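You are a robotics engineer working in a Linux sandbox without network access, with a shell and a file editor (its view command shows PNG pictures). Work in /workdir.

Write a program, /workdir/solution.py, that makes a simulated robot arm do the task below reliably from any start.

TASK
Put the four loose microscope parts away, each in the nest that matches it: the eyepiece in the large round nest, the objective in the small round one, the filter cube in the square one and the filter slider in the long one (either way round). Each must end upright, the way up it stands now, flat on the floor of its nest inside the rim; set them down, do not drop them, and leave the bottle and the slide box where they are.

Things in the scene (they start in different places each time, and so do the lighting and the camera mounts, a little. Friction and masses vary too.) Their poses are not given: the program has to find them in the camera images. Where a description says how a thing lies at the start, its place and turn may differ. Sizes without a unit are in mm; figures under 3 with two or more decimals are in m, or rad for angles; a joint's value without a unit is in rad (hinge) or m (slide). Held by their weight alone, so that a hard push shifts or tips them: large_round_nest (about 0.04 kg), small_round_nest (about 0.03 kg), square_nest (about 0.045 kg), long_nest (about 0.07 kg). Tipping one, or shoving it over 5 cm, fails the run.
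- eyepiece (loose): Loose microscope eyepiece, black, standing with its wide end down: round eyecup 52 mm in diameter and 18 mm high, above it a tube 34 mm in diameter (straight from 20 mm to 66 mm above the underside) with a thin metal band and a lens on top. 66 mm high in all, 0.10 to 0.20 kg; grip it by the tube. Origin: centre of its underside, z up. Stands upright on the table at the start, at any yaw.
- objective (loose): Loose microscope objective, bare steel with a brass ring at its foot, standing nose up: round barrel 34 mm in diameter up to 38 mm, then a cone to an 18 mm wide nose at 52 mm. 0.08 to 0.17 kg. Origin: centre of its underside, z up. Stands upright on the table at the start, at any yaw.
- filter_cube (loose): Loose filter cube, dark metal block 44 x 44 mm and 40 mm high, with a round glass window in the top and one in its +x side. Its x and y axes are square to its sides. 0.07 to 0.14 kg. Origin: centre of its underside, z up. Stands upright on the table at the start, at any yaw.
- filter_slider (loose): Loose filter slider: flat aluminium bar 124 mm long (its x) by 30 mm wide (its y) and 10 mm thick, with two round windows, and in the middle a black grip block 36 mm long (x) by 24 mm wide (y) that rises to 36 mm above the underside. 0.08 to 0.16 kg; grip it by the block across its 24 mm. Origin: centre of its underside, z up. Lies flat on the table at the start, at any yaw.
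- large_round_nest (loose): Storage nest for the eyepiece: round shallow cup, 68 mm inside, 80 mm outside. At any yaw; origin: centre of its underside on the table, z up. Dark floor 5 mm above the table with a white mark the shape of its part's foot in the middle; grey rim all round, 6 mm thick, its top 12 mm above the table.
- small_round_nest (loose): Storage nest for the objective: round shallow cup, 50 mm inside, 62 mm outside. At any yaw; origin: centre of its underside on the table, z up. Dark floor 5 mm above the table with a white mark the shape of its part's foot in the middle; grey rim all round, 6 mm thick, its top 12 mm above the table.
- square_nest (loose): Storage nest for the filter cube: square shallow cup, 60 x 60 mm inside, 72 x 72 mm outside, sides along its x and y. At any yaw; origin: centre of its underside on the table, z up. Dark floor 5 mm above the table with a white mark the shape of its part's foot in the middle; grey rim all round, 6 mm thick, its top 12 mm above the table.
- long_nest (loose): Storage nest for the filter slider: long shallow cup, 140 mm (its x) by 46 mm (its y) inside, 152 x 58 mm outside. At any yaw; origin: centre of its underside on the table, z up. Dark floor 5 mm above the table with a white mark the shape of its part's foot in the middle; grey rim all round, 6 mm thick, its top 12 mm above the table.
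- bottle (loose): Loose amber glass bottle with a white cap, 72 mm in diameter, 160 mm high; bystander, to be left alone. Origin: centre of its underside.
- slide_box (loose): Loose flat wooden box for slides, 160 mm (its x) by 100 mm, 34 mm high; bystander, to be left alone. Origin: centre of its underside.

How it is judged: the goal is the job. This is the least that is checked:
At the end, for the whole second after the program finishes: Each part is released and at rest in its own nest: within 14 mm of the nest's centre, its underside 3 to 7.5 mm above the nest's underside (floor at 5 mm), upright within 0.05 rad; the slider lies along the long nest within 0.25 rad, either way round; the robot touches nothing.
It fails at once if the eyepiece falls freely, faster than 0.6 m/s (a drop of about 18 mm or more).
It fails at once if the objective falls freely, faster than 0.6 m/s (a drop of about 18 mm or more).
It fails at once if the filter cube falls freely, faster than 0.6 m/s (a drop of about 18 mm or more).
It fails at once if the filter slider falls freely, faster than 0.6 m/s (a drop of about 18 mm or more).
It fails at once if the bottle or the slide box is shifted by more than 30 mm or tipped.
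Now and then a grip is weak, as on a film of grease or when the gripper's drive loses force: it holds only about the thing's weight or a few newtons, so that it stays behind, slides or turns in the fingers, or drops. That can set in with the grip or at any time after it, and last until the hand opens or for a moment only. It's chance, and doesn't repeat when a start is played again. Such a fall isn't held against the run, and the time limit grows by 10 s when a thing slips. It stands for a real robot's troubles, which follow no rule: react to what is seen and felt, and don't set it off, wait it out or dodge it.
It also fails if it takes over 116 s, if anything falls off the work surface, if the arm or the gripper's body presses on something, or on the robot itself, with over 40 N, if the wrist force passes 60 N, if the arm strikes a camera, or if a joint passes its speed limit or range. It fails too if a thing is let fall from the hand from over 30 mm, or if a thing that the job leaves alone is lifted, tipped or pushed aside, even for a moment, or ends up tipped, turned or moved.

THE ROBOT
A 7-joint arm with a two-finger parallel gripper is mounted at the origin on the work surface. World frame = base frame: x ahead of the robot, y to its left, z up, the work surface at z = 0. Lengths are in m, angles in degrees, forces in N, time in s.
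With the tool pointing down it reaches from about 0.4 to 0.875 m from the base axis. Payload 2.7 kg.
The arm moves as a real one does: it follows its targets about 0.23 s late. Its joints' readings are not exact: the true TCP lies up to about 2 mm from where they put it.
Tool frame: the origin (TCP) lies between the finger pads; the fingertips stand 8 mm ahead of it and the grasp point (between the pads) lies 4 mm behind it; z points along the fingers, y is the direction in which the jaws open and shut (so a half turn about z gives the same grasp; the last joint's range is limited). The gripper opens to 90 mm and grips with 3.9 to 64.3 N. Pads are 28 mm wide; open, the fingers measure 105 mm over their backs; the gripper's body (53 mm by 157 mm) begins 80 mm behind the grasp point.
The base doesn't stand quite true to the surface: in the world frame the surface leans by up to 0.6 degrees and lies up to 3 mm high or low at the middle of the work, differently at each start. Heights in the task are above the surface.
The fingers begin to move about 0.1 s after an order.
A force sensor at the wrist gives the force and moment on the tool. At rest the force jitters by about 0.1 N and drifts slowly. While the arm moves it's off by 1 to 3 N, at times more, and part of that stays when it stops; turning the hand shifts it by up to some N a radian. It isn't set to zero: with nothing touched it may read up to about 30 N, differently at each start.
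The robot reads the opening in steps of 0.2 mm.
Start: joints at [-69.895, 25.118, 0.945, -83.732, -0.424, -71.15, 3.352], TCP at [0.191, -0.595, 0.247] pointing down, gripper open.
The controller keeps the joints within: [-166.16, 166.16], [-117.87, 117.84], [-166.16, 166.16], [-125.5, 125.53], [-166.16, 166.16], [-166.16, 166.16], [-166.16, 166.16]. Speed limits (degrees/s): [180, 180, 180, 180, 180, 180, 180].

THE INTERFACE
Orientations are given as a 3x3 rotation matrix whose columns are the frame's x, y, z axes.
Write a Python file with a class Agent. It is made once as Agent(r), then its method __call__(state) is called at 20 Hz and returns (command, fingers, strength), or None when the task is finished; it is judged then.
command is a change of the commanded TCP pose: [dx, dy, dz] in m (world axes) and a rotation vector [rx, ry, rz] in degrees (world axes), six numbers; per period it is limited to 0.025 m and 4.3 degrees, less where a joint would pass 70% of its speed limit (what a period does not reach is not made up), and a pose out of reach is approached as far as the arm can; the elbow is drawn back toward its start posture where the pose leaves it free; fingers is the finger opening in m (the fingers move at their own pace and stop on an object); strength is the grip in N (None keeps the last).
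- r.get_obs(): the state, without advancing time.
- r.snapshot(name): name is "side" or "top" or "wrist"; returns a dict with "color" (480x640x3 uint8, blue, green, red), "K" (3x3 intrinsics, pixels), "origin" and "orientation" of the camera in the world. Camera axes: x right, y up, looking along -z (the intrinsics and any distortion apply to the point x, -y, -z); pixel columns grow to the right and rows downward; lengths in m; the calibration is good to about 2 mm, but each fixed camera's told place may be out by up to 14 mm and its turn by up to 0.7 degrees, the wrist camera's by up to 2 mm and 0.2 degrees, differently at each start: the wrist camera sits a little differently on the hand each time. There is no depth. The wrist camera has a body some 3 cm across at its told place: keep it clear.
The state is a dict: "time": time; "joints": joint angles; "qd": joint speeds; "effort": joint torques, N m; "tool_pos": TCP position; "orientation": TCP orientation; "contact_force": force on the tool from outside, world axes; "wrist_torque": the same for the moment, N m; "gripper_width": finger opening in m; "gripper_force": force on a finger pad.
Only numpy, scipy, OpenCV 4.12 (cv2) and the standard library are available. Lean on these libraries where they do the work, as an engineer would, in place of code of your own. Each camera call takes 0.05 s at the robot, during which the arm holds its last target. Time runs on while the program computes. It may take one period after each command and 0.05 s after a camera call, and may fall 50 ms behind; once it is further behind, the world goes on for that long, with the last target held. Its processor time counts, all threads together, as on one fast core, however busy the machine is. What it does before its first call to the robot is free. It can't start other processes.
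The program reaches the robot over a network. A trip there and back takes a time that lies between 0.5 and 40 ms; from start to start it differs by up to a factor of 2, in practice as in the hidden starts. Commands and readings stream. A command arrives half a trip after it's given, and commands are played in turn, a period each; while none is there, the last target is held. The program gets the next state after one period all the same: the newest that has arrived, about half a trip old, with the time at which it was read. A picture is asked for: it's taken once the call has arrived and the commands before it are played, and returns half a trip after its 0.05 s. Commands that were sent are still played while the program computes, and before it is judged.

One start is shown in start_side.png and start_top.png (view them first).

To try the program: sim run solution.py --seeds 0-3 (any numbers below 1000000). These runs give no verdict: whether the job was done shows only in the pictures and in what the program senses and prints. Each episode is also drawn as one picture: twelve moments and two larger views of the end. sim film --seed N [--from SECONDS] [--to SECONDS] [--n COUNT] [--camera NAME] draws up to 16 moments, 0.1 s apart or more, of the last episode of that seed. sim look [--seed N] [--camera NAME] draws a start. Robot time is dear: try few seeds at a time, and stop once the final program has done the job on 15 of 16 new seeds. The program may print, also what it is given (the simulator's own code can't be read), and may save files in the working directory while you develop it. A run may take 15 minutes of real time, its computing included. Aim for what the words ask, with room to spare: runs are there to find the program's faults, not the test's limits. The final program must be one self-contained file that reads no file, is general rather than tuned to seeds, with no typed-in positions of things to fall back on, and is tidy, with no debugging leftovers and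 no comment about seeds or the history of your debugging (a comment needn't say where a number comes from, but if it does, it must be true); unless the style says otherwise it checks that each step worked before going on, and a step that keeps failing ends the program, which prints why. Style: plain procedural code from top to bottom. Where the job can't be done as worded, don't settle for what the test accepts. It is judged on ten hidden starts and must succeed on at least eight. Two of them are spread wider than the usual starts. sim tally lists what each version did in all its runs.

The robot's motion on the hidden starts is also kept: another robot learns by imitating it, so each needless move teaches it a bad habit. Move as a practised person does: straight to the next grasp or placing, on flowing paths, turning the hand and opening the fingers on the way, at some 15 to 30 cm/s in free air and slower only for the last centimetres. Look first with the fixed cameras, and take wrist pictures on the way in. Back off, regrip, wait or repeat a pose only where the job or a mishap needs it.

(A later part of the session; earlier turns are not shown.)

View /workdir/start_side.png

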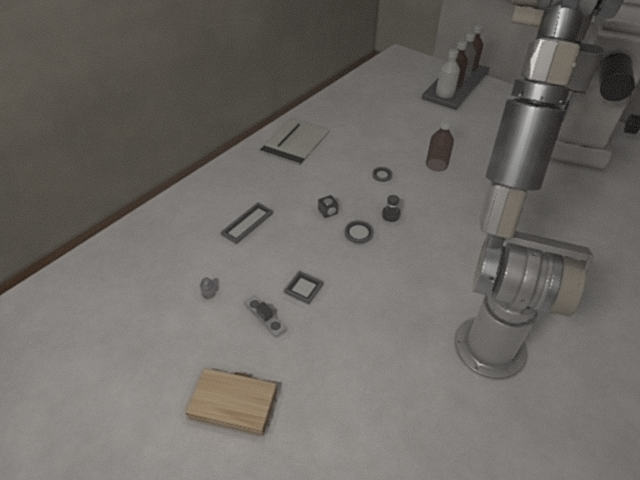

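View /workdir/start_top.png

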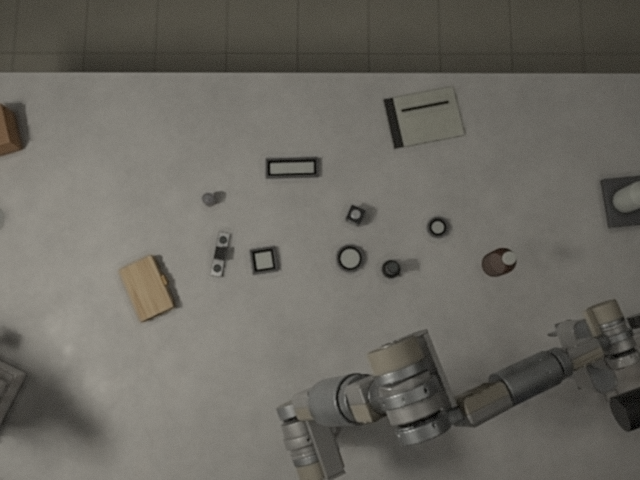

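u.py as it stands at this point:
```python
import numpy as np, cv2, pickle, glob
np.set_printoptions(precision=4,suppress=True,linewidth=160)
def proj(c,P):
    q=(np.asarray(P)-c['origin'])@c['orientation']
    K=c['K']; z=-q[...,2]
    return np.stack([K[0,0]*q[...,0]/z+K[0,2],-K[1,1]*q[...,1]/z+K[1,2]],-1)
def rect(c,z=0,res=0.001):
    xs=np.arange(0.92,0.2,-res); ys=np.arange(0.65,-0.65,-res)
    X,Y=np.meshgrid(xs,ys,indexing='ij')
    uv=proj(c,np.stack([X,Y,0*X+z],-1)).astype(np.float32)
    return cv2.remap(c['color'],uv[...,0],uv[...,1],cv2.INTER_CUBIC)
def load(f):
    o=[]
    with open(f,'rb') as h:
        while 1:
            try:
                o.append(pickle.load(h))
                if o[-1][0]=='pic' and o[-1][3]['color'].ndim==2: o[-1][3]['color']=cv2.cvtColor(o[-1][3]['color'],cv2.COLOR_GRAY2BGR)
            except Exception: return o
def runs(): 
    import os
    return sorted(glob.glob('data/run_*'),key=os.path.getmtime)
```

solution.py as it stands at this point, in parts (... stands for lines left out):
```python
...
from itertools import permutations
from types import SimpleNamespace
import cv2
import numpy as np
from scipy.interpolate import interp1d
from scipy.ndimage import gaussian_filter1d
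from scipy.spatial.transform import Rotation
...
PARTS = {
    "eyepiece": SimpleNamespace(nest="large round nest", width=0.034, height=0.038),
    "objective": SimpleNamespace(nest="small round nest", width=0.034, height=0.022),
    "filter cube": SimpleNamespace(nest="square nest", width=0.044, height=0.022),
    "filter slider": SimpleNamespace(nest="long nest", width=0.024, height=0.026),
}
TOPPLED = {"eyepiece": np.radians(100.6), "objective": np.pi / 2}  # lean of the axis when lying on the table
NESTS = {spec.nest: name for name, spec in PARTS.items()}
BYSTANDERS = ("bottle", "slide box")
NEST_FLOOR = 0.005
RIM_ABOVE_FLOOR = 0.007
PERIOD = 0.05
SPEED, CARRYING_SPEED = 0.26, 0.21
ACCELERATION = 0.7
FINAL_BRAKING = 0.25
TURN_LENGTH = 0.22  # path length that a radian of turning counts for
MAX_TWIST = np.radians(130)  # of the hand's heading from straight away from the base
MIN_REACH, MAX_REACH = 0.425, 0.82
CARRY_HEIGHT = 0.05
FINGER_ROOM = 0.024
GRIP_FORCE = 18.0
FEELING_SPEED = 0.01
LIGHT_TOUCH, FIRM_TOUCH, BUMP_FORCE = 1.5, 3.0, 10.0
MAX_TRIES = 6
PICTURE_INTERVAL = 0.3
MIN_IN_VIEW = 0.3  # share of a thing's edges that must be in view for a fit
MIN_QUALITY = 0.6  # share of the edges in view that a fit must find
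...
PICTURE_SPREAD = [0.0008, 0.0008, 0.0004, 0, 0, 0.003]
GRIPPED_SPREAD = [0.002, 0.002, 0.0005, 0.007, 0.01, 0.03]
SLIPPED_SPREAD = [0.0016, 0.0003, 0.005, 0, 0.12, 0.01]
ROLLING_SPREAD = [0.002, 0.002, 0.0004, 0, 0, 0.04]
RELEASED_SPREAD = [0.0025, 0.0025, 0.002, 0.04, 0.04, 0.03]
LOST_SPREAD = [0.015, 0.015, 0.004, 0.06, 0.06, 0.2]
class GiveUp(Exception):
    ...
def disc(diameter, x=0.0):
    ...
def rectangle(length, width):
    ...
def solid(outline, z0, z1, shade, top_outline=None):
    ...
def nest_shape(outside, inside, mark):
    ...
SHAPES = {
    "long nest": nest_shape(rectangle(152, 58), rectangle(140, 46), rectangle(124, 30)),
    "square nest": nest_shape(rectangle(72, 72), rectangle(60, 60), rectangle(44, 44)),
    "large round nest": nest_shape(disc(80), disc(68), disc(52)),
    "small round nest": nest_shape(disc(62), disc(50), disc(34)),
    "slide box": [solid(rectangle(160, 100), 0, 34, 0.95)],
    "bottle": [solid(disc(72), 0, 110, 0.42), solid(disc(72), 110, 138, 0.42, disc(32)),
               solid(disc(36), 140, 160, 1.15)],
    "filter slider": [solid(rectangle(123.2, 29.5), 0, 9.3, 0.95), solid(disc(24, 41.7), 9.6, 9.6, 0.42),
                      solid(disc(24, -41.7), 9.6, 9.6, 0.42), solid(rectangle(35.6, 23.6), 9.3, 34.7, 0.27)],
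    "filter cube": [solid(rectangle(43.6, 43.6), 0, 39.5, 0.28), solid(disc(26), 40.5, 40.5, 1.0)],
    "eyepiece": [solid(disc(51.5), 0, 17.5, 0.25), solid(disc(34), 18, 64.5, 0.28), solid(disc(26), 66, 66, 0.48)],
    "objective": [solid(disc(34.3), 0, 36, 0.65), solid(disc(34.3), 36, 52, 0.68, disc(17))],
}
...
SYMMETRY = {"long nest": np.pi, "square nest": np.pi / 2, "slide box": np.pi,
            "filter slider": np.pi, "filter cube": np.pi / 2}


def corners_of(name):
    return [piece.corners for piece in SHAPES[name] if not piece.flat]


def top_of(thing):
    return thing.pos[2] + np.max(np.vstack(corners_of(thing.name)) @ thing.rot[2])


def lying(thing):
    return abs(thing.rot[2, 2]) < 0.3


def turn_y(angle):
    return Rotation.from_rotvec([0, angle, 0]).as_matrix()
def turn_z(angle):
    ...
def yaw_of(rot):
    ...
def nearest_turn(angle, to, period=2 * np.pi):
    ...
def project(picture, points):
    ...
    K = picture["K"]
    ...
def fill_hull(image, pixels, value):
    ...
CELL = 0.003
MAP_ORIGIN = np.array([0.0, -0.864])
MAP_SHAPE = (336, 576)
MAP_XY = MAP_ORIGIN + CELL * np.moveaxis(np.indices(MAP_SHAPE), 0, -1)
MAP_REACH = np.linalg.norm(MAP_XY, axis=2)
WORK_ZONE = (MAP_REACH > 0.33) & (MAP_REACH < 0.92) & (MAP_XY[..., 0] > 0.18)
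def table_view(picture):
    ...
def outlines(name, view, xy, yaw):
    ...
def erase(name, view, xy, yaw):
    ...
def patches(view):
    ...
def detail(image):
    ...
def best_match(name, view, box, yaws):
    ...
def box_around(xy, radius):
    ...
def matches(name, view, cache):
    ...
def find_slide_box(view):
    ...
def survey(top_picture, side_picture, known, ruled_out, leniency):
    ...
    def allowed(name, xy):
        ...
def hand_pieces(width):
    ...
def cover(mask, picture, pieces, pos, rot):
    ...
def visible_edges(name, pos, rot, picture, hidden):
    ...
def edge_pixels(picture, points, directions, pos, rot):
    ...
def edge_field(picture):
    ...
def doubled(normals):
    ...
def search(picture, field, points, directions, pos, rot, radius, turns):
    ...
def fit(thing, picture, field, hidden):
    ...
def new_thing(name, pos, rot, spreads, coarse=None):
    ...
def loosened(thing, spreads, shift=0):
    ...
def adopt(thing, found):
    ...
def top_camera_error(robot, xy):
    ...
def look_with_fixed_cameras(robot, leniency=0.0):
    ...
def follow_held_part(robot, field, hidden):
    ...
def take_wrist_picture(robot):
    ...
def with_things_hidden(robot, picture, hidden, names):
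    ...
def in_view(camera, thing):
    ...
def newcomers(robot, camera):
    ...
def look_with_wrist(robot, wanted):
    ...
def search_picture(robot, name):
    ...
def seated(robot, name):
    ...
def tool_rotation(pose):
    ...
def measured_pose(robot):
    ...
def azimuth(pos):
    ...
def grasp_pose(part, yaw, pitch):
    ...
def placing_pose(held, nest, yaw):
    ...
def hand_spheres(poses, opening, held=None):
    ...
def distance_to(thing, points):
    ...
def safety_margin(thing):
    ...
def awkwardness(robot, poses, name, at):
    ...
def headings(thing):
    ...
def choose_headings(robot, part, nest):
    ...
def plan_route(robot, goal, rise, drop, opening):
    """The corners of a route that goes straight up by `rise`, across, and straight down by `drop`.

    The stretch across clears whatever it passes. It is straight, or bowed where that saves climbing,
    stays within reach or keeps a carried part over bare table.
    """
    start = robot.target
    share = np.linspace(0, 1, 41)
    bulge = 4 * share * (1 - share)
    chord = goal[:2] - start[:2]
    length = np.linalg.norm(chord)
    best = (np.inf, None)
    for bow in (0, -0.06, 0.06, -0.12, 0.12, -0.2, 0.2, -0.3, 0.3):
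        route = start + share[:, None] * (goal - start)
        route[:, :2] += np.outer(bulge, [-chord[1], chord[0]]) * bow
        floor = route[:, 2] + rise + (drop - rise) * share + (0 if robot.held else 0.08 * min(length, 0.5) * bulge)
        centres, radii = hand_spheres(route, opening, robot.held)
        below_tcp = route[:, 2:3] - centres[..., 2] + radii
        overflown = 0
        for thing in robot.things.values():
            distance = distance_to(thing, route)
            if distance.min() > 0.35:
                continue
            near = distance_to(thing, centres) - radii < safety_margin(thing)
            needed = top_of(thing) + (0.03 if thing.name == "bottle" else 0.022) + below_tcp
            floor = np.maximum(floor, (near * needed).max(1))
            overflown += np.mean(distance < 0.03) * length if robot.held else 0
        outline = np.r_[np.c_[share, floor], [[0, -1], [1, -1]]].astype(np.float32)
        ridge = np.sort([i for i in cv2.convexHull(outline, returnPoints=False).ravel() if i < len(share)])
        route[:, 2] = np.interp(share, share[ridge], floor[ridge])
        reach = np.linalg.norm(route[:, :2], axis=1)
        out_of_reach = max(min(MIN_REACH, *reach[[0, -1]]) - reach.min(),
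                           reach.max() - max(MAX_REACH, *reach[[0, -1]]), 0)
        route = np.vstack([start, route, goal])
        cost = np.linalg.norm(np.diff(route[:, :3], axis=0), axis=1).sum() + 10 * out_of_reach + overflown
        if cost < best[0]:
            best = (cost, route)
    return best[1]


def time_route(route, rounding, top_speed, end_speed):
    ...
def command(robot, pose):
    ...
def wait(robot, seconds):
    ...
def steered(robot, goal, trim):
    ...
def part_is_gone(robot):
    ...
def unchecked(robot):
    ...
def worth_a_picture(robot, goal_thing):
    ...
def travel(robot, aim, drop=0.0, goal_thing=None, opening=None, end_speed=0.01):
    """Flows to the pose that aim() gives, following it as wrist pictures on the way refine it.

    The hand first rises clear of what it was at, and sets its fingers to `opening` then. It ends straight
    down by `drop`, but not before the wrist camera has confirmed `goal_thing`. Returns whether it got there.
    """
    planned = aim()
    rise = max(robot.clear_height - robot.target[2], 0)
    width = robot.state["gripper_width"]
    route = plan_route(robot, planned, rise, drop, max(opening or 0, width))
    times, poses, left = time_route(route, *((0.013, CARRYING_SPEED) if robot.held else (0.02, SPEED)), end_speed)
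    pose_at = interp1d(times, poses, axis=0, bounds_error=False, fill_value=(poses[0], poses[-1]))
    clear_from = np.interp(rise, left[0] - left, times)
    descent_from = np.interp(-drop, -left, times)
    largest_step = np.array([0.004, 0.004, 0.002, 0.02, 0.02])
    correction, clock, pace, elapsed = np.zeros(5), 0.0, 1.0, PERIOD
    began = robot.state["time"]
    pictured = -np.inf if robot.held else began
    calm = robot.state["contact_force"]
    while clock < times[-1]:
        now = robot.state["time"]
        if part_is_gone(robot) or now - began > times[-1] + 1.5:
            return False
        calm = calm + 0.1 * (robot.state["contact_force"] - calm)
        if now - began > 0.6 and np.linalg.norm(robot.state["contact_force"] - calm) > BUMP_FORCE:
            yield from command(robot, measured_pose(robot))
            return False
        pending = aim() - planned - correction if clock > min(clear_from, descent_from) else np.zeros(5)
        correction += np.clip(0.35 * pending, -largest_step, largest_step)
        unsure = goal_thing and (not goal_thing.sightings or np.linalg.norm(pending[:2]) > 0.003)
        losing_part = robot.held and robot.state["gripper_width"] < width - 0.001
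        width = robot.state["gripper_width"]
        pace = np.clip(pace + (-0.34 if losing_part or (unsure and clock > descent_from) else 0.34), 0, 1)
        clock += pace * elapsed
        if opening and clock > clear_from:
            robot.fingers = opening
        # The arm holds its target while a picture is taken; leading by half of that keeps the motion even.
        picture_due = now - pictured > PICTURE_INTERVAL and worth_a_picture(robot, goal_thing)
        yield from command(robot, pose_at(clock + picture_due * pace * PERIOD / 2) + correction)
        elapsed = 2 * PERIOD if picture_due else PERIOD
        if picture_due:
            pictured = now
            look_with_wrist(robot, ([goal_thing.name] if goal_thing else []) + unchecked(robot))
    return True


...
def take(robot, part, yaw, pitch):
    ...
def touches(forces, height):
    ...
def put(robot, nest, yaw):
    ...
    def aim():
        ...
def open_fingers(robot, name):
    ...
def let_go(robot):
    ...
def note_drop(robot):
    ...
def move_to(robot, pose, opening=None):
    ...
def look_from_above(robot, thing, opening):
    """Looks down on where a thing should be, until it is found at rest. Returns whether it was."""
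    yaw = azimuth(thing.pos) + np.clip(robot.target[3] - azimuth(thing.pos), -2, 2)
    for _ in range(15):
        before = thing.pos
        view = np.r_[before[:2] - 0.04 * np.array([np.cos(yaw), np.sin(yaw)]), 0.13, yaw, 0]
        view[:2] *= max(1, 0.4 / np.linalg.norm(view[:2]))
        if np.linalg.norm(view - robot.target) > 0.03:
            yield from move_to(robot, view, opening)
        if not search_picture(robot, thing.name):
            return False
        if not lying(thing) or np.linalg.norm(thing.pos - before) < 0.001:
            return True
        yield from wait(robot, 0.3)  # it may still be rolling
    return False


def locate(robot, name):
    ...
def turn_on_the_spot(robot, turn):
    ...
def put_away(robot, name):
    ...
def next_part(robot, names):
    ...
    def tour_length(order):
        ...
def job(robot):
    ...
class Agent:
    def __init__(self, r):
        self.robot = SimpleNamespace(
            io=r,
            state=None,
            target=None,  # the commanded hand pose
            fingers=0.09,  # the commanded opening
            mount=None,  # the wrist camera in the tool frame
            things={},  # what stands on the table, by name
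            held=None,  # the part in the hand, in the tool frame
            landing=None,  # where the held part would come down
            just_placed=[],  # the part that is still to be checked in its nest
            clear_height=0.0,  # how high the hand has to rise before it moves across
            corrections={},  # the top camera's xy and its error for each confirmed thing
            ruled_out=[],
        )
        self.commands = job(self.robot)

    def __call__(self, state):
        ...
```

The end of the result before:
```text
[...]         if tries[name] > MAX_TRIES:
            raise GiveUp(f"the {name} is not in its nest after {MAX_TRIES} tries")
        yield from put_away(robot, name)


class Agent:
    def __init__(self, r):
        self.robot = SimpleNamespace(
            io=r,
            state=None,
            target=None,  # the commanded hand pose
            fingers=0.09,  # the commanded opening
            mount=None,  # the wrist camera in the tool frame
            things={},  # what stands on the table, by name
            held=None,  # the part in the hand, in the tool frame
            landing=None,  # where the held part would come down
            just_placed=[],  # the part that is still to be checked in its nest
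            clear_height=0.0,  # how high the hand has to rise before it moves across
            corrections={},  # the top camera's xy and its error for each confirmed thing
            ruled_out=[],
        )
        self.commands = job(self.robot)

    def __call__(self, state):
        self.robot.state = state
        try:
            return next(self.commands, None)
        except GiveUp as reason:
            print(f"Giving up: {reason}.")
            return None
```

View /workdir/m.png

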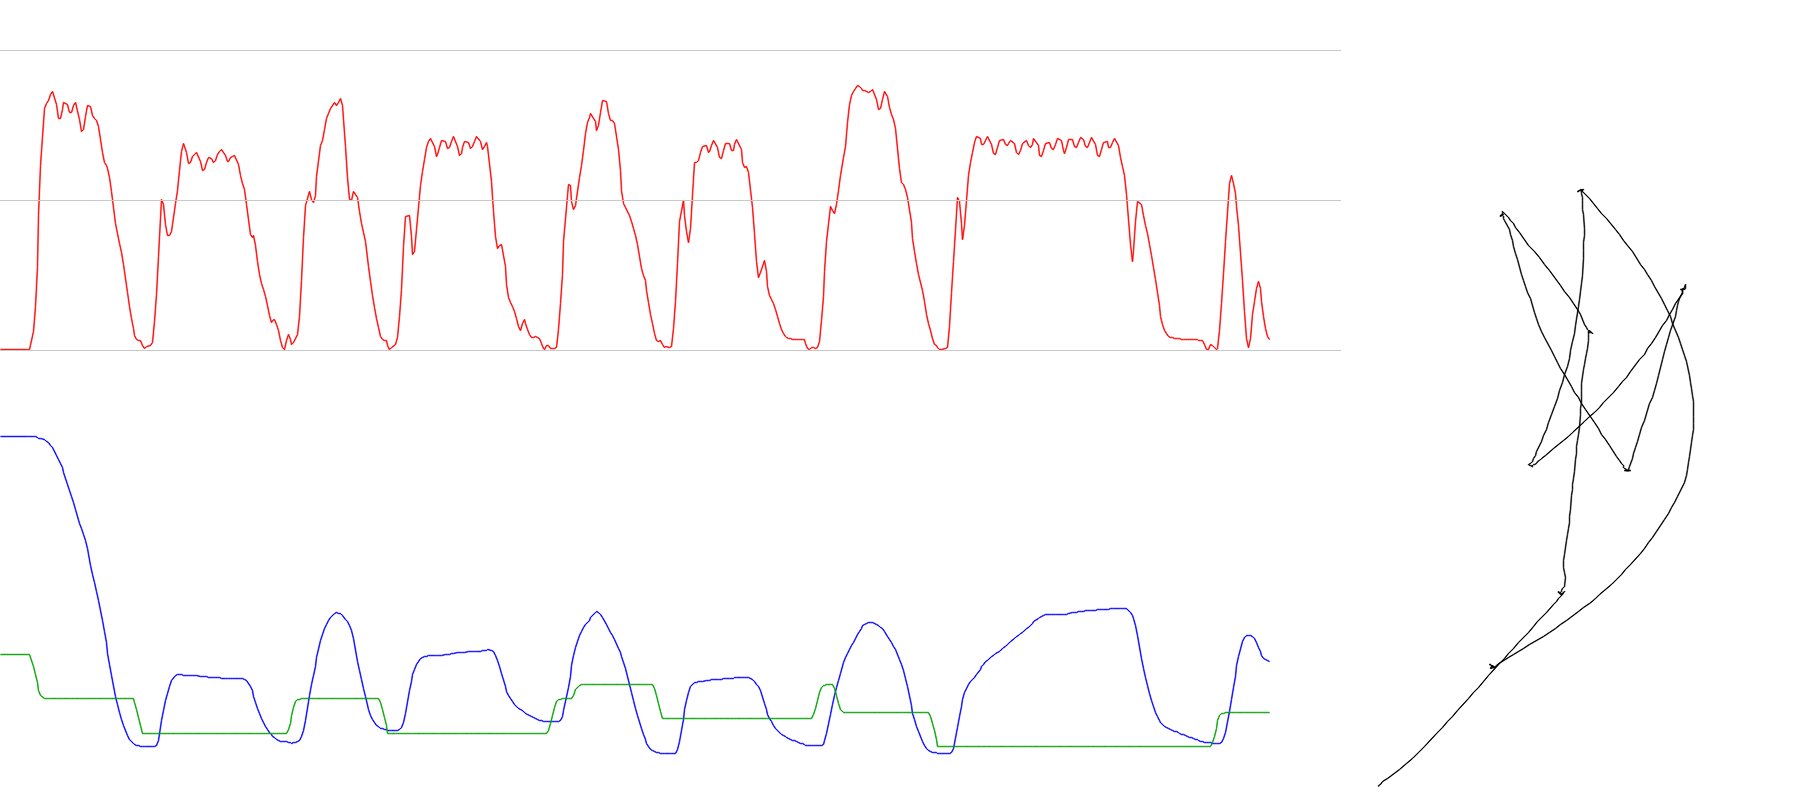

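```bash
cd /workdir; python3 - <<'E'
exec(open('ed.py').read())
R("route = np.vstack([start, route, goal])","route = np.vstack([start, route, goal] if drop else [start, route])")
R('''    stays within reach or keeps a carried part over bare table.
''','''    stays within reach or keeps a carried part over bare table. With no drop, it ends where that stretch does.
''')
R("10 * out_of_reach + overflown","10 * out_of_reach + overflown / 2")
R("if np.linalg.norm(view - robot.target) > 0.03:","if np.linalg.norm((view - robot.target)[[0, 1, 4]]) > 0.03 or robot.target[2] < 0.12:")
R('''    times, poses, left = time_route(route, *((0.013, CARRYING_SPEED) if robot.held else (0.02, SPEED)), end_speed)
''','''    rounding, top_speed = (0.013, CARRYING_SPEED) if robot.held else (0.02, SPEED)
    times, poses, left = time_route(route, rounding, top_speed, end_speed)
''')
R("            ruled_out=[],\n","            ruled_out=[],  # (name, xy) where the fixed cameras were wrong\n")
R('''def lying(thing):''','''def lying(thing):''')
R('''def top_of(thing):''','''def top_of(thing):''')
W()
E
python3 - <<'E'
from u import *
Q={}
for f in runs()[1:]:
    L=load(f); calm=None; m=0; prev=None
    for k,t,a,b in L:
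        if k=='st':
            F=a['contact_force']; calm=F if calm is None else calm+.1*(F-calm)
            if a['tool_pos'][2]>.07: m=max(m,np.linalg.norm(F-calm))
    cnt={}
    for k,t,a,b in L:
        if k=='log' and hasattr(b,'quality'): cnt[t,a]=cnt.get((t,a),0)+1
    for k,t,a,b in L:
        if k=='log' and hasattr(b,'quality') and cnt[t,a]==1 and b.share>.6 and abs(b.rot[2,2])>.9: Q.setdefault(('H ' if a=='held' else '')+b.name,[]).append(b.quality)
    print(round(m,1),end=' ')
print()
for n in sorted(Q): print(n,len(Q[n]),np.percentile(Q[n],[2,10,50]).round(2))
E
sed -n 324,800p solution.py
```

```text
3.5 4.6 3.4 8.7 3.9 3.8 3.9 3.9 3.2 3.5 3.9 3.3 
H eyepiece 80 [0.83 0.88 0.91]
H filter cube 103 [0.88 0.93 0.98]
H filter slider 83 [0.83 0.86 0.91]
H objective 98 [0.77 0.81 0.88]
eyepiece 123 [0.27 0.5  0.86]
filter cube 101 [0.78 0.82 0.93]
filter slider 128 [0.7  0.82 0.91]
large round nest 101 [0.46 0.78 0.9 ]
long nest 63 [0.87 0.9  0.96]
objective 109 [0.69 0.76 0.84]
small round nest 85 [0.71 0.78 0.87]
square nest 61 [0.66 0.82 0.93]
    directions and the share that the hand and the picture's border leave in view."""
    eye = (picture["origin"] - pos) @ rot
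    own = np.zeros_like(hidden)
    points, directions, total = [], [], 0
    pieces = SHAPES[name]
    for piece in pieces[::-1] if eye[2] > pieces[0].high[0, 2] else pieces:
        low, high = piece.low, piece.high
        next_low, next_high = np.roll(low, -1, 0), np.roll(high, -1, 0)
        facing = np.sum(np.cross(next_low - low, high - low) * (eye - low), 1) > 0
        upper, lower = facing | (eye[2] > high[0, 2]), facing | (eye[2] < low[0, 2] and not piece.flat)
        contour = facing != np.roll(facing, 1)
        starts = np.r_[high[upper], low[lower], low[contour]]
        spans = np.r_[next_high[upper], next_low[lower], high[contour]] - starts
        counts = np.ceil(np.linalg.norm(spans, axis=1) / 0.004).astype(int)
        index = np.repeat(np.arange(len(counts)), counts)
        along = (np.arange(len(index)) - (np.cumsum(counts) - counts)[index] + 0.5) / counts[index]
        samples = starts[index] + spans[index] * along[:, None]
        pixels = np.round(project(picture, samples @ rot.T + pos)).astype(int)
        inside = np.clip(pixels, 4, [635, 475])
        clear = own[inside[:, 1], inside[:, 0]] == 0
        total += clear.sum()
        clear &= (inside == pixels).all(1) & (hidden[inside[:, 1], inside[:, 0]] == 0)
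        points.append(samples[clear])
        directions.append(spans[index][clear])
        if not piece.flat:
            cover(own, picture, [piece.corners], pos, rot)
    points = np.vstack(points)
    return points, np.vstack(directions), len(points) / max(total, 1)


def edge_pixels(picture, points, directions, pos, rot):
    """Where edge points fall in the picture, and the unit normals of the edges there."""
    pixels = project(picture, points @ rot.T + pos)
    along = project(picture, (points + 0.01 * directions) @ rot.T + pos) - pixels
    return pixels, along[:, ::-1] * [1, -1] / (np.linalg.norm(along, axis=1, keepdims=True) + 1e-9)


def edge_field(picture):
    """Edges as vectors of twice their angle, so that dark-light and light-dark count the same.
    Their length rises with the contrast towards 1."""
    grey = cv2.cvtColor(picture["color"], cv2.COLOR_BGR2GRAY).astype(np.float32)
    grey = cv2.GaussianBlur(grey / grey[:380:8, ::8].mean(), (0, 0), 0.8)
    gx, gy = cv2.Sobel(grey, -1, 1, 0, scale=1 / 8), cv2.Sobel(grey, -1, 0, 1, scale=1 / 8)
    size = cv2.magnitude(gx, gy) + 1e-6
    scale = 1 / (size * (size + 0.03))
    return cv2.merge([(gx * gx - gy * gy) * scale, 2 * gx * gy * scale])


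def doubled(normals):
    return np.c_[normals[:, 0] ** 2 - normals[:, 1] ** 2, 2 * normals[:, 0] * normals[:, 1]]


def search(picture, field, points, directions, pos, rot, radius, turns):
    """Slides and turns the edge points over the picture; returns the pose where they match best."""
    pixel_size = np.linalg.norm(picture["origin"] - pos) / picture["K"][0, 0]
    reach = int(min(radius / pixel_size, 70)) + 2
    best = (-np.inf, pos, rot)
    for turn in turns:
        turned = turn_z(turn) @ rot
        pixels, normals = edge_pixels(picture, points, directions, pos, turned)
        pixels = np.round(pixels).astype(int)
        corner = pixels.min(0) - 2
        size = pixels.max(0) + 3 - corner
        template = np.zeros((size[1], size[0], 2), np.float32)
        template[pixels[:, 1] - corner[1], pixels[:, 0] - corner[0]] = doubled(normals)
        window = cv2.warpAffine(field, np.c_[np.eye(2), reach - corner], size + 2 * reach, flags=cv2.INTER_NEAREST)
        scores = cv2.GaussianBlur(cv2.matchTemplate(window, template, cv2.TM_CCORR), (0, 0), 1)
        _, score, _, place = cv2.minMaxLoc(scores)
        if score > best[0]:
            middle = points.mean(0) @ turned.T + pos
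            pixel = project(picture, middle) + place - reach
            ray = picture["orientation"] @ (np.linalg.solve(picture["K"], [*pixel, 1]) * [1, -1, -1])
            moved = picture["origin"] + ray * (middle[2] - picture["origin"][2]) / ray[2]
            best = (score, pos + moved - middle, turned)
    return best[1:]


def fit(thing, picture, field, hidden):
    """Fits a thing's edges to a wrist picture, weighing them against what is known of its pose.

    Returns the new pos, rot and cov and the share of the edges that was found, or None if too little
    of the thing is in view.
    """
    pos, rot = thing.pos, thing.rot
    points, directions, share = visible_edges(thing.name, pos, rot, picture, hidden)
    if share < MIN_IN_VIEW:
        return None
    spread = np.sqrt(np.diag(thing.cov))
    if max(spread[:2]) > 0.0015:
        turn_step = 0.08 if abs(points[:, 0]).max() > 0.04 else 0.13
        steps = int(2.5 * spread[5] / turn_step) if thing.name in SYMMETRY or lying(thing) else 0
        turns = turn_step * np.arange(-steps, steps + 1)
        for radius in (3 * max(spread[:2]), 0.003):
            pos, rot = search(picture, field, points, directions, pos, rot, radius, turns)
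            turns = [0]
            points, directions, share = visible_edges(thing.name, pos, rot, picture, hidden)
            if share < MIN_IN_VIEW:
                return None
    prior = np.linalg.inv(thing.cov)
    for reach in (5, 3.5, 2.5, 2, 2):
        pixels, normals = edge_pixels(picture, points, directions, pos, rot)
        offsets = np.linspace(-reach, reach, 21)
        probes = (pixels[:, None] + offsets[:, None] * normals[:, None]).astype(np.float32)
        response = np.einsum("nki,ni->nk", cv2.remap(field, probes, None, cv2.INTER_LINEAR), doubled(normals))
        peak = np.argmax(response * (1 - 0.15 * (offsets / reach) ** 2), 1)
        error, strength = offsets[peak], response.max(1)
        weight = np.clip(strength - 0.2, 0, 0.5) * 0.6 / (1 + (error / (0.4 * reach)) ** 2) ** 2
        arms = points @ rot.T
        slope = np.stack([np.sum((project(picture, arms + pos + step) - pixels) * normals, 1) / 1e-4
                          for step in 1e-4 * np.eye(3)], 1)
        jacobian = np.c_[slope, np.cross(arms, slope)]
        change = np.r_[pos - thing.pos, Rotation.from_matrix(rot @ thing.rot.T).as_rotvec()]
        cov = np.linalg.inv(prior + jacobian.T @ (weight[:, None] * jacobian))
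        step = cov @ (jacobian.T @ (weight * error) - prior @ change)
        pos, rot = pos + step[:3], Rotation.from_rotvec(step[3:]).as_matrix() @ rot
    quality = np.mean((strength > 0.35) & (abs(error) < 1.3))
    return SimpleNamespace(name=thing.name, pos=pos, rot=rot, cov=cov, quality=quality, share=share)


# ---------------------------------------------------------------- what is known of the scene
def new_thing(name, pos, rot, spreads, coarse=None):
    """A pose estimate that the wrist camera has yet to confirm; `coarse` is the top camera's xy for it."""
    return SimpleNamespace(name=name, pos=pos, rot=rot, cov=np.diag(spreads) ** 2, sightings=0, coarse=coarse)


def loosened(thing, spreads, shift=0):
    cov = thing.cov + np.diag(spreads) ** 2
    return SimpleNamespace(name=thing.name, pos=thing.pos + shift, rot=thing.rot, cov=cov)


def adopt(thing, found):
    thing.pos, thing.rot, thing.cov = found.pos, found.rot, found.cov
    thing.sightings += 1


def top_camera_error(robot, xy):
    """What to add to the top camera's reckoning near xy, going by the things the wrist camera has seen."""
    if not robot.corrections:
        return np.zeros(3)
    known = np.array(list(robot.corrections.values()))
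    return np.average(known[:, 2:], axis=0, weights=1 / (0.02 + np.sum((known[:, :2] - xy) ** 2, 1)))


def look_with_fixed_cameras(robot, leniency=0.0):
    """Adds the things that are not known yet."""
    known = {name: (thing.pos[:2] - top_camera_error(robot, thing.pos[:2])[:2], yaw_of(thing.rot))
             for name, thing in robot.things.items()}
    found = survey(robot.io.snapshot("top"), robot.io.snapshot("side"), known, robot.ruled_out, leniency)
    for name, (xy, yaw) in found.items():
        if not robot.held or name != robot.held.name:
            pos = np.r_[xy, 0] + top_camera_error(robot, xy)
            robot.things[name] = new_thing(name, pos, turn_z(yaw), [0.013, 0.013, 0.005, 0.007, 0.007, 0.07], xy)


def follow_held_part(robot, field, hidden):
    """Updates the held part's pose in the tool frame, allowing for a slip only if that fits clearly better."""
    found = fit(robot.held, robot.mount, field, hidden)
    if found and found.quality < 0.72:
        slips = [fit(loosened(robot.held, SLIPPED_SPREAD, [0, 0, slide]), robot.mount, field, hidden)
                 for slide in (0.002, 0.01, 0.018, 0.026)]
        found = max([found] + [slip for slip in slips if slip and slip.quality > found.quality + 0.1],
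                    key=lambda option: option.quality)
    if found and found.quality > MIN_QUALITY:
        adopt(robot.held, found)


def take_wrist_picture(robot):
    """A picture, its edges, and the mask of what the hand and the part in it hide."""
    picture = robot.io.snapshot("wrist")
    field = edge_field(picture)
    hidden = np.zeros(field.shape[:2], np.uint8)
    cover(hidden, robot.mount, hand_pieces(robot.state["gripper_width"]), np.zeros(3), np.eye(3))
    if robot.held:
        follow_held_part(robot, field, hidden)
        cover(hidden, robot.mount, corners_of(robot.held.name), robot.held.pos, robot.held.rot)
    return picture, field, hidden


def with_things_hidden(robot, picture, hidden, names):
    mask = hidden.copy()
    for thing in robot.things.values():
        if thing.name in names and (thing.sightings or thing.name not in PARTS):
            cover(mask, picture, corners_of(thing.name), thing.pos, thing.rot)
    return mask


def in_view(camera, thing):
    u, v = project(camera, thing.pos)
    return 20 < u < 620 and 20 < v < 370


def newcomers(robot, camera):
    """The things in view that are still known mainly from the fixed cameras."""
    return [name for name, thing in robot.things.items()
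            if thing.sightings < 2 and thing.coarse is not None and name not in BYSTANDERS and in_view(camera, thing)]


def look_with_wrist(robot, wanted):
    """Refines the held part's pose, the wanted things', and those of up to two newcomers."""
    picture, field, hidden = take_wrist_picture(robot)
    for name in wanted + [name for name in newcomers(robot, picture) if name not in wanted][:2]:
        thing = robot.things[name]
        mask = with_things_hidden(robot, picture, hidden, PARTS) if name in NESTS else hidden
        found = fit(loosened(thing, ROLLING_SPREAD if lying(thing) else PICTURE_SPREAD), picture, field, mask)
        if found and found.share > 0.6 and found.quality < 0.4:
            thing.sightings = 0  # in plain view and not there
        if not found or found.quality < MIN_QUALITY:
            continue
        if thing.sightings or found.share > 0.6 or found.quality > 0.8:
            adopt(thing, found)
            if thing.coarse is not None:
                robot.corrections[name] = np.r_[thing.coarse, thing.pos - [*thing.coarse, 0]]
    for thing in robot.things.values():
        if robot.corrections and thing.coarse is not None and not thing.sightings:
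            thing.pos = np.r_[thing.coarse, 0] + top_camera_error(robot, thing.coarse)
            thing.cov[0, 0] = thing.cov[1, 1] = 0.008 ** 2


def search_picture(robot, name):
    """Seeks a thing, however it may rest, all around where it was thought to be. Returns whether it is there.

    A standing part may well be in a nest; for a lying one, the edges of all other things are hidden.
    """
    thing = robot.things[name]
    picture, field, hidden = take_wrist_picture(robot)
    masks = {False: with_things_hidden(robot, picture, hidden, set(PARTS) - {name}),
             True: cv2.dilate(with_things_hidden(robot, picture, hidden, set(SHAPES) - {name}), np.ones((5, 5)))}
    table = top_camera_error(robot, thing.pos[:2])[2] + 0.002
    corners = np.vstack(corners_of(name))
    rests = [turn_z(yaw) for yaw in np.arange(0, SYMMETRY.get(name, 0.1), np.pi / 4)]
    if name in TOPPLED:
        rests += [turn_z(yaw) @ turn_y(TOPPLED[name]) for yaw in np.arange(8) * np.pi / 4]
    edges = np.linalg.norm(field, axis=2) > 0.5
    middle = (thing.pos + thing.rot @ corners.mean(0))[:2]
    places = middle + sorted(0.06 * (np.indices((5, 5)).reshape(2, -1).T - 2), key=np.linalg.norm)
    best, best_score = None, 0.62
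    for xy, rot in [(middle, thing.rot)] + [(xy, rot) for xy in places for rot in rests]:
        turned = corners @ rot.T
        guess = new_thing(name, np.r_[xy - turned.mean(0)[:2], table - turned[:, 2].min()], rot, LOST_SPREAD)
        mask = masks[lying(guess)]
        u, v = project(picture, np.r_[xy, 0.02]).astype(int)
        window = np.s_[max(v - 40, 0):max(v + 40, 0), max(u - 40, 0):max(u + 40, 0)]
        found = np.sum(edges[window] & (mask[window] == 0)) > 60 and fit(guess, picture, field, mask)
        if found and found.quality * np.sqrt(found.share) > best_score:
            best, best_score = found, found.quality * np.sqrt(found.share)
        if best_score > 0.76:
            break
    if best:
        adopt(thing, best)
        thing.coarse = None
    return bool(best)


def seated(robot, name):
    """Whether the wrist camera has seen a part upright with its whole foot inside its nest's rim."""
    part, nest = robot.things.get(name), robot.things.get(PARTS[name].nest)
    if not part or not nest or not part.sightings:
        return False
    foot = (SHAPES[name][0].low @ part.rot.T + part.pos - nest.pos) @ nest.rot
    inside = SHAPES[nest.name][1].low[0, :2]
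    overhang = abs(foot[:, :2]) - inside if name in SYMMETRY else np.linalg.norm(foot[:, :2], axis=1) - inside[0]
    return overhang.max() < 0.0005 and part.rot[2, 2] > np.cos(0.08)


# ---------------------------------------------------------------- planning
# A hand pose is [x, y, z, yaw, pitch]: the TCP's place, the heading of the tool's x axis with the
# fingers pointing down, and a turn about the jaw axis.
def tool_rotation(pose):
    return turn_z(pose[3]) @ turn_y(pose[4]) @ np.diag([1.0, -1, -1])


def measured_pose(robot):
    rot = robot.state["orientation"]
    yaw = nearest_turn(np.arctan2(rot[0, 1], -rot[1, 1]), robot.target[3])
    return np.r_[robot.state["tool_pos"], yaw, -np.arcsin(rot[2, 0])]


def azimuth(pos):
    return np.arctan2(pos[1], pos[0])


def grasp_pose(part, yaw, pitch):
    """The hand pose that grips a part, with the heading nearest to `yaw` that suits it."""
    axis, height = part.rot[:, 2], PARTS[part.name].height
    if lying(part):
        place = part.pos + axis * (height + 0.005) + [0, 0, 0.003]
        return np.r_[place, nearest_turn(azimuth(axis), yaw, np.pi), pitch]
    if part.name in SYMMETRY:
        yaw = nearest_turn(yaw_of(part.rot), yaw, SYMMETRY[part.name])
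    return np.r_[part.pos + axis * height, yaw, pitch]


def placing_pose(held, nest, yaw):
    """The hand pose that stands the held part on the middle of the nest's floor."""
    lean = np.arctan2(held.rot[0, 2], -held.rot[2, 2])
    pose = np.array([0, 0, 0, yaw, np.clip(lean, -0.03, 0.03) - lean])
    if nest.name in SYMMETRY:
        pose[3] += nearest_turn(yaw_of(nest.rot) - yaw_of(tool_rotation(pose) @ held.rot), 0, SYMMETRY[nest.name])
    pose[:3] = nest.pos + [0, 0, NEST_FLOOR] - tool_rotation(pose) @ held.pos
    return pose


def hand_spheres(poses, opening, held=None):
    """Centres (for each pose) and radii of spheres that stand for the hand and for the part in it."""
    spheres = [(0, y, -0.101, 0.033) for y in (-0.055, 0, 0.055)]
    spheres += [(0.04, 0, -0.155, 0.035), (0.083, 0.016, -0.175, 0.025), (0, 0, -0.21, 0.05), (0, 0, -0.3, 0.08)]
    for side in (-1, 1):
        spheres += [(x, side * (opening / 2 + 0.003), 0.001, 0.007) for x in (-0.007, 0.007)]
        spheres += [(0, side * (opening / 2 + 0.008), -0.036, 0.016)]
    if held:
        corners = np.vstack([points[::max(len(points) // 16, 1)] for points in corners_of(held.name)])
        spheres += [(*point, 0) for point in corners @ held.rot.T + held.pos]
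    spheres = np.array(spheres)
    rots = Rotation.from_euler("ZY", poses[:, 3:]).as_matrix() * [1, -1, -1]
    return poses[:, None, :3] + spheres[:, :3] @ rots.transpose(0, 2, 1), spheres[:, 3]


def distance_to(thing, points):
    """Level distance from points to a thing's footprint."""
    local = (points[..., :2] - thing.pos[:2]) @ turn_z(yaw_of(thing.rot))[:2, :2]
    half = SHAPES[thing.name][0].low[0, :2]
    if thing.name not in SYMMETRY:
        return np.linalg.norm(local, axis=-1) - half[0]
    return np.linalg.norm(np.maximum(abs(local) - half, 0), axis=-1)


def safety_margin(thing):
    return (0.024 if thing.name == "bottle" else 0.012) + np.sqrt(thing.cov[0, 0])


def awkwardness(robot, poses, name, at):
    """A cost for each hand pose at a part or nest: for twisting the wrist and for crowding other things."""
    centres, radii = hand_spheres(poses, PARTS[name].width + FINGER_ROOM)
    cost = 0.25 * (poses[:, 3] - azimuth(at.pos)) ** 2
    for other in robot.things.values():
        if other.name not in (name, at.name):
            low = centres[..., 2] - radii < top_of(other) + 0.006
            shortfall = safety_margin(other) - (distance_to(other, centres) - radii)
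            cost += 150 * (np.maximum(shortfall, 0) * low).max(1)
    return cost


def headings(thing):
    """The hand's headings that suit an upright thing and keep the last joint well within its range."""
    period = SYMMETRY.get(thing.name, 0.15)
    yaws = nearest_turn(yaw_of(thing.rot), azimuth(thing.pos), period) + period * np.arange(-16, 17)
    return yaws[abs(yaws - azimuth(thing.pos)) < MAX_TWIST]


def choose_headings(robot, part, nest):
    """Headings for taking and for placing that leave room, need little turning and face the camera ahead.

    A toppled part is taken with the hand tilted by half its lean, and placed with the hand tilted the other
    way. The arm can do the first only if the part's top points outward or across, the second only across.
    If the part lies otherwise, the heading for taking it is the one it has to be turned to first.
    """
    if lying(part):
        tilt = TOPPLED[part.name] / 2
        as_it_lies = nearest_turn(azimuth(part.rot[:, 2]), azimuth(part.pos))
        takes = as_it_lies + 0.2 * np.arange(-31, 32)
        takes = takes[abs(takes - azimuth(part.pos)) < 1.7]
        puts = azimuth(nest.pos) + np.array([-1.65, -1.5, 1.5, 1.65])
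        take_cost = 2.0 * (takes != as_it_lies) + 0.4 * abs(takes - as_it_lies)
    else:
        tilt, takes, puts = 0.0, headings(part), headings(nest)
        take_cost = 0.4 * abs(takes - robot.target[3])
    height = PARTS[part.name].height
    grip = grasp_pose(part, 0, 0)[:3]
    take_cost += awkwardness(robot, np.array([[*grip, yaw, tilt] for yaw in takes]), part.name, part)
    place = nest.pos + [0, 0, NEST_FLOOR + height]
    put_cost = awkwardness(robot, np.array([[*place, yaw, -tilt] for yaw in puts]), part.name, nest)
    if not nest.sightings:
        put_cost += 0.8 * np.maximum(0.3 - np.cos(puts - azimuth(nest.pos - part.pos)), 0)
    cost = take_cost[:, None] + put_cost + 0.4 * abs(puts - takes[:, None])
    take, put = np.unravel_index(cost.argmin(), cost.shape)
    return takes[take], tilt, puts[put]


def plan_route(robot, goal, rise, drop, opening):
    """The corners of a route that goes straight up by `rise`, across, and straight down by `drop`.

    The stretch across clears whatever it passes. It is straight, or bowed where that saves climbing,
    stays within reach or keeps a carried part over bare table. With no drop, it ends where that stretch does.
    """
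    start = robot.target
    share = np.linspace(0, 1, 41)
    bulge = 4 * share * (1 - share)
    chord = goal[:2] - start[:2]
    length = np.linalg.norm(chord)
    best = (np.inf, None)
    for bow in (0, -0.06, 0.06, -0.12, 0.12, -0.2, 0.2, -0.3, 0.3):
        route = start + share[:, None] * (goal - start)
        route[:, :2] += np.outer(bulge, [-chord[1], chord[0]]) * bow
        floor = route[:, 2] + rise + (drop - rise) * share + (0 if robot.held else 0.08 * min(length, 0.5) * bulge)
        centres, radii = hand_spheres(route, opening, robot.held)
        below_tcp = route[:, 2:3] - centres[..., 2] + radii
        overflown = 0
        for thing in robot.things.values():
            distance = distance_to(thing, route)
            if distance.min() > 0.35:
                continue
            near = distance_to(thing, centres) - radii < safety_margin(thing)
            needed = top_of(thing) + (0.03 if thing.name == "bottle" else 0.022) + below_tcp
            floor = np.maximum(floor, (near * needed).max(1))
            overflown += np.mean(distance < 0.03) * length if robot.held else 0
        outline = np.r_[np.c_[share, floor], [[0, -1], [1, -1]]].astype(np.float32)
        ridge = np.sort([i for i in cv2.convexHull(outline, returnPoints=False).ravel() if i < len(share)])
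        route[:, 2] = np.interp(share, share[ridge], floor[ridge])
        reach = np.linalg.norm(route[:, :2], axis=1)
        out_of_reach = max(min(MIN_REACH, *reach[[0, -1]]) - reach.min(),
                           reach.max() - max(MAX_REACH, *reach[[0, -1]]), 0)
        route = np.vstack([start, route, goal] if drop else [start, route])
        cost = np.linalg.norm(np.diff(route[:, :3], axis=0), axis=1).sum() + 10 * out_of_reach + overflown / 2
        if cost < best[0]:
            best = (cost, route)
    return best[1]


def time_route(route, rounding, top_speed, end_speed):
    """Rounds the route's corners and times it. Returns times, poses and the distance left at each."""
    scale = np.array([1, 1, 1, TURN_LENGTH, TURN_LENGTH])
    along = np.r_[0, np.cumsum(np.linalg.norm(np.diff(route * scale, axis=0), axis=1) + 1e-9)]
    poses = interp1d(along, route, axis=0)(np.linspace(0, along[-1], int(1000 * along[-1]) + 3))
    pad = int(4000 * rounding) + 1
    padded = np.pad(poses, ((pad, pad), (0, 0)), mode="reflect", reflect_type="odd")
    poses = gaussian_filter1d(padded, 1000 * rounding, axis=0)[pad:-pad]
    steps = np.linalg.norm(np.diff(poses * scale, axis=0), axis=1) + 1e-9
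    along = np.r_[0, np.cumsum(steps)]
    left = along[-1] - along
    bend = np.linalg.norm(np.gradient(np.gradient(poses * scale, along, axis=0), along, axis=0), axis=1)
    squared = np.minimum(ACCELERATION / (bend + 1e-6), top_speed ** 2)
    squared = np.minimum(squared, end_speed ** 2 + 2 * FINAL_BRAKING * left)
    squared[0] = 0.01 ** 2
    squared = np.minimum.accumulate(squared - 2 * ACCELERATION * along) + 2 * ACCELERATION * along
    squared = np.minimum.accumulate((squared - 2 * ACCELERATION * left)[::-1])[::-1] + 2 * ACCELERATION * left
    speed = np.sqrt(np.maximum(squared, 1e-6))
    return np.r_[0, np.cumsum(2 * steps / (speed[1:] + speed[:-1]))], poses, left


# ---------------------------------------------------------------- moving
# From here on, functions that move the robot are generators: each `yield` is one period's command.
def command(robot, pose):
    """Steps the commanded pose towards `pose`, as far as one period allows."""
    step = pose - robot.target
    step = step / max(1, np.linalg.norm(step[:3]) / 0.023, np.linalg.norm(step[3:]) / np.radians(4.2))
    turn = Rotation.from_matrix(tool_rotation(robot.target + step) @ tool_rotation(robot.target).T)
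    robot.target = robot.target + step
    yield np.r_[step[:3], turn.as_rotvec(degrees=True)], robot.fingers, GRIP_FORCE


def wait(robot, seconds):
    for _ in range(round(seconds / PERIOD)):
        yield from command(robot, robot.target)


def steered(robot, goal, trim):
    """The goal, overdrawn so that the hand's level place and heading close in on it. Adds to `trim`."""
    error = (goal - measured_pose(robot)) * [1, 1, 0, 1, 0]
    trim += 0.04 * error
    return goal + trim + 0.6 * error


def part_is_gone(robot):
    """Whether the fingers have closed on nothing. Until they begin to, notes where the part would land."""
    if not robot.held:
        return False
    if robot.state["gripper_width"] > PARTS[robot.held.name].width - 0.003:
        robot.landing = (robot.state["tool_pos"] + robot.target[:3] / 4) / 1.25
    return robot.state["gripper_width"] < 0.012


def unchecked(robot):
    """The part just placed and its nest, until the part has been seen there twice."""
    return [name for part in robot.just_placed if robot.things[part].sightings < 2 for name in (part, PARTS[part].nest)]


def worth_a_picture(robot, goal_thing):
```

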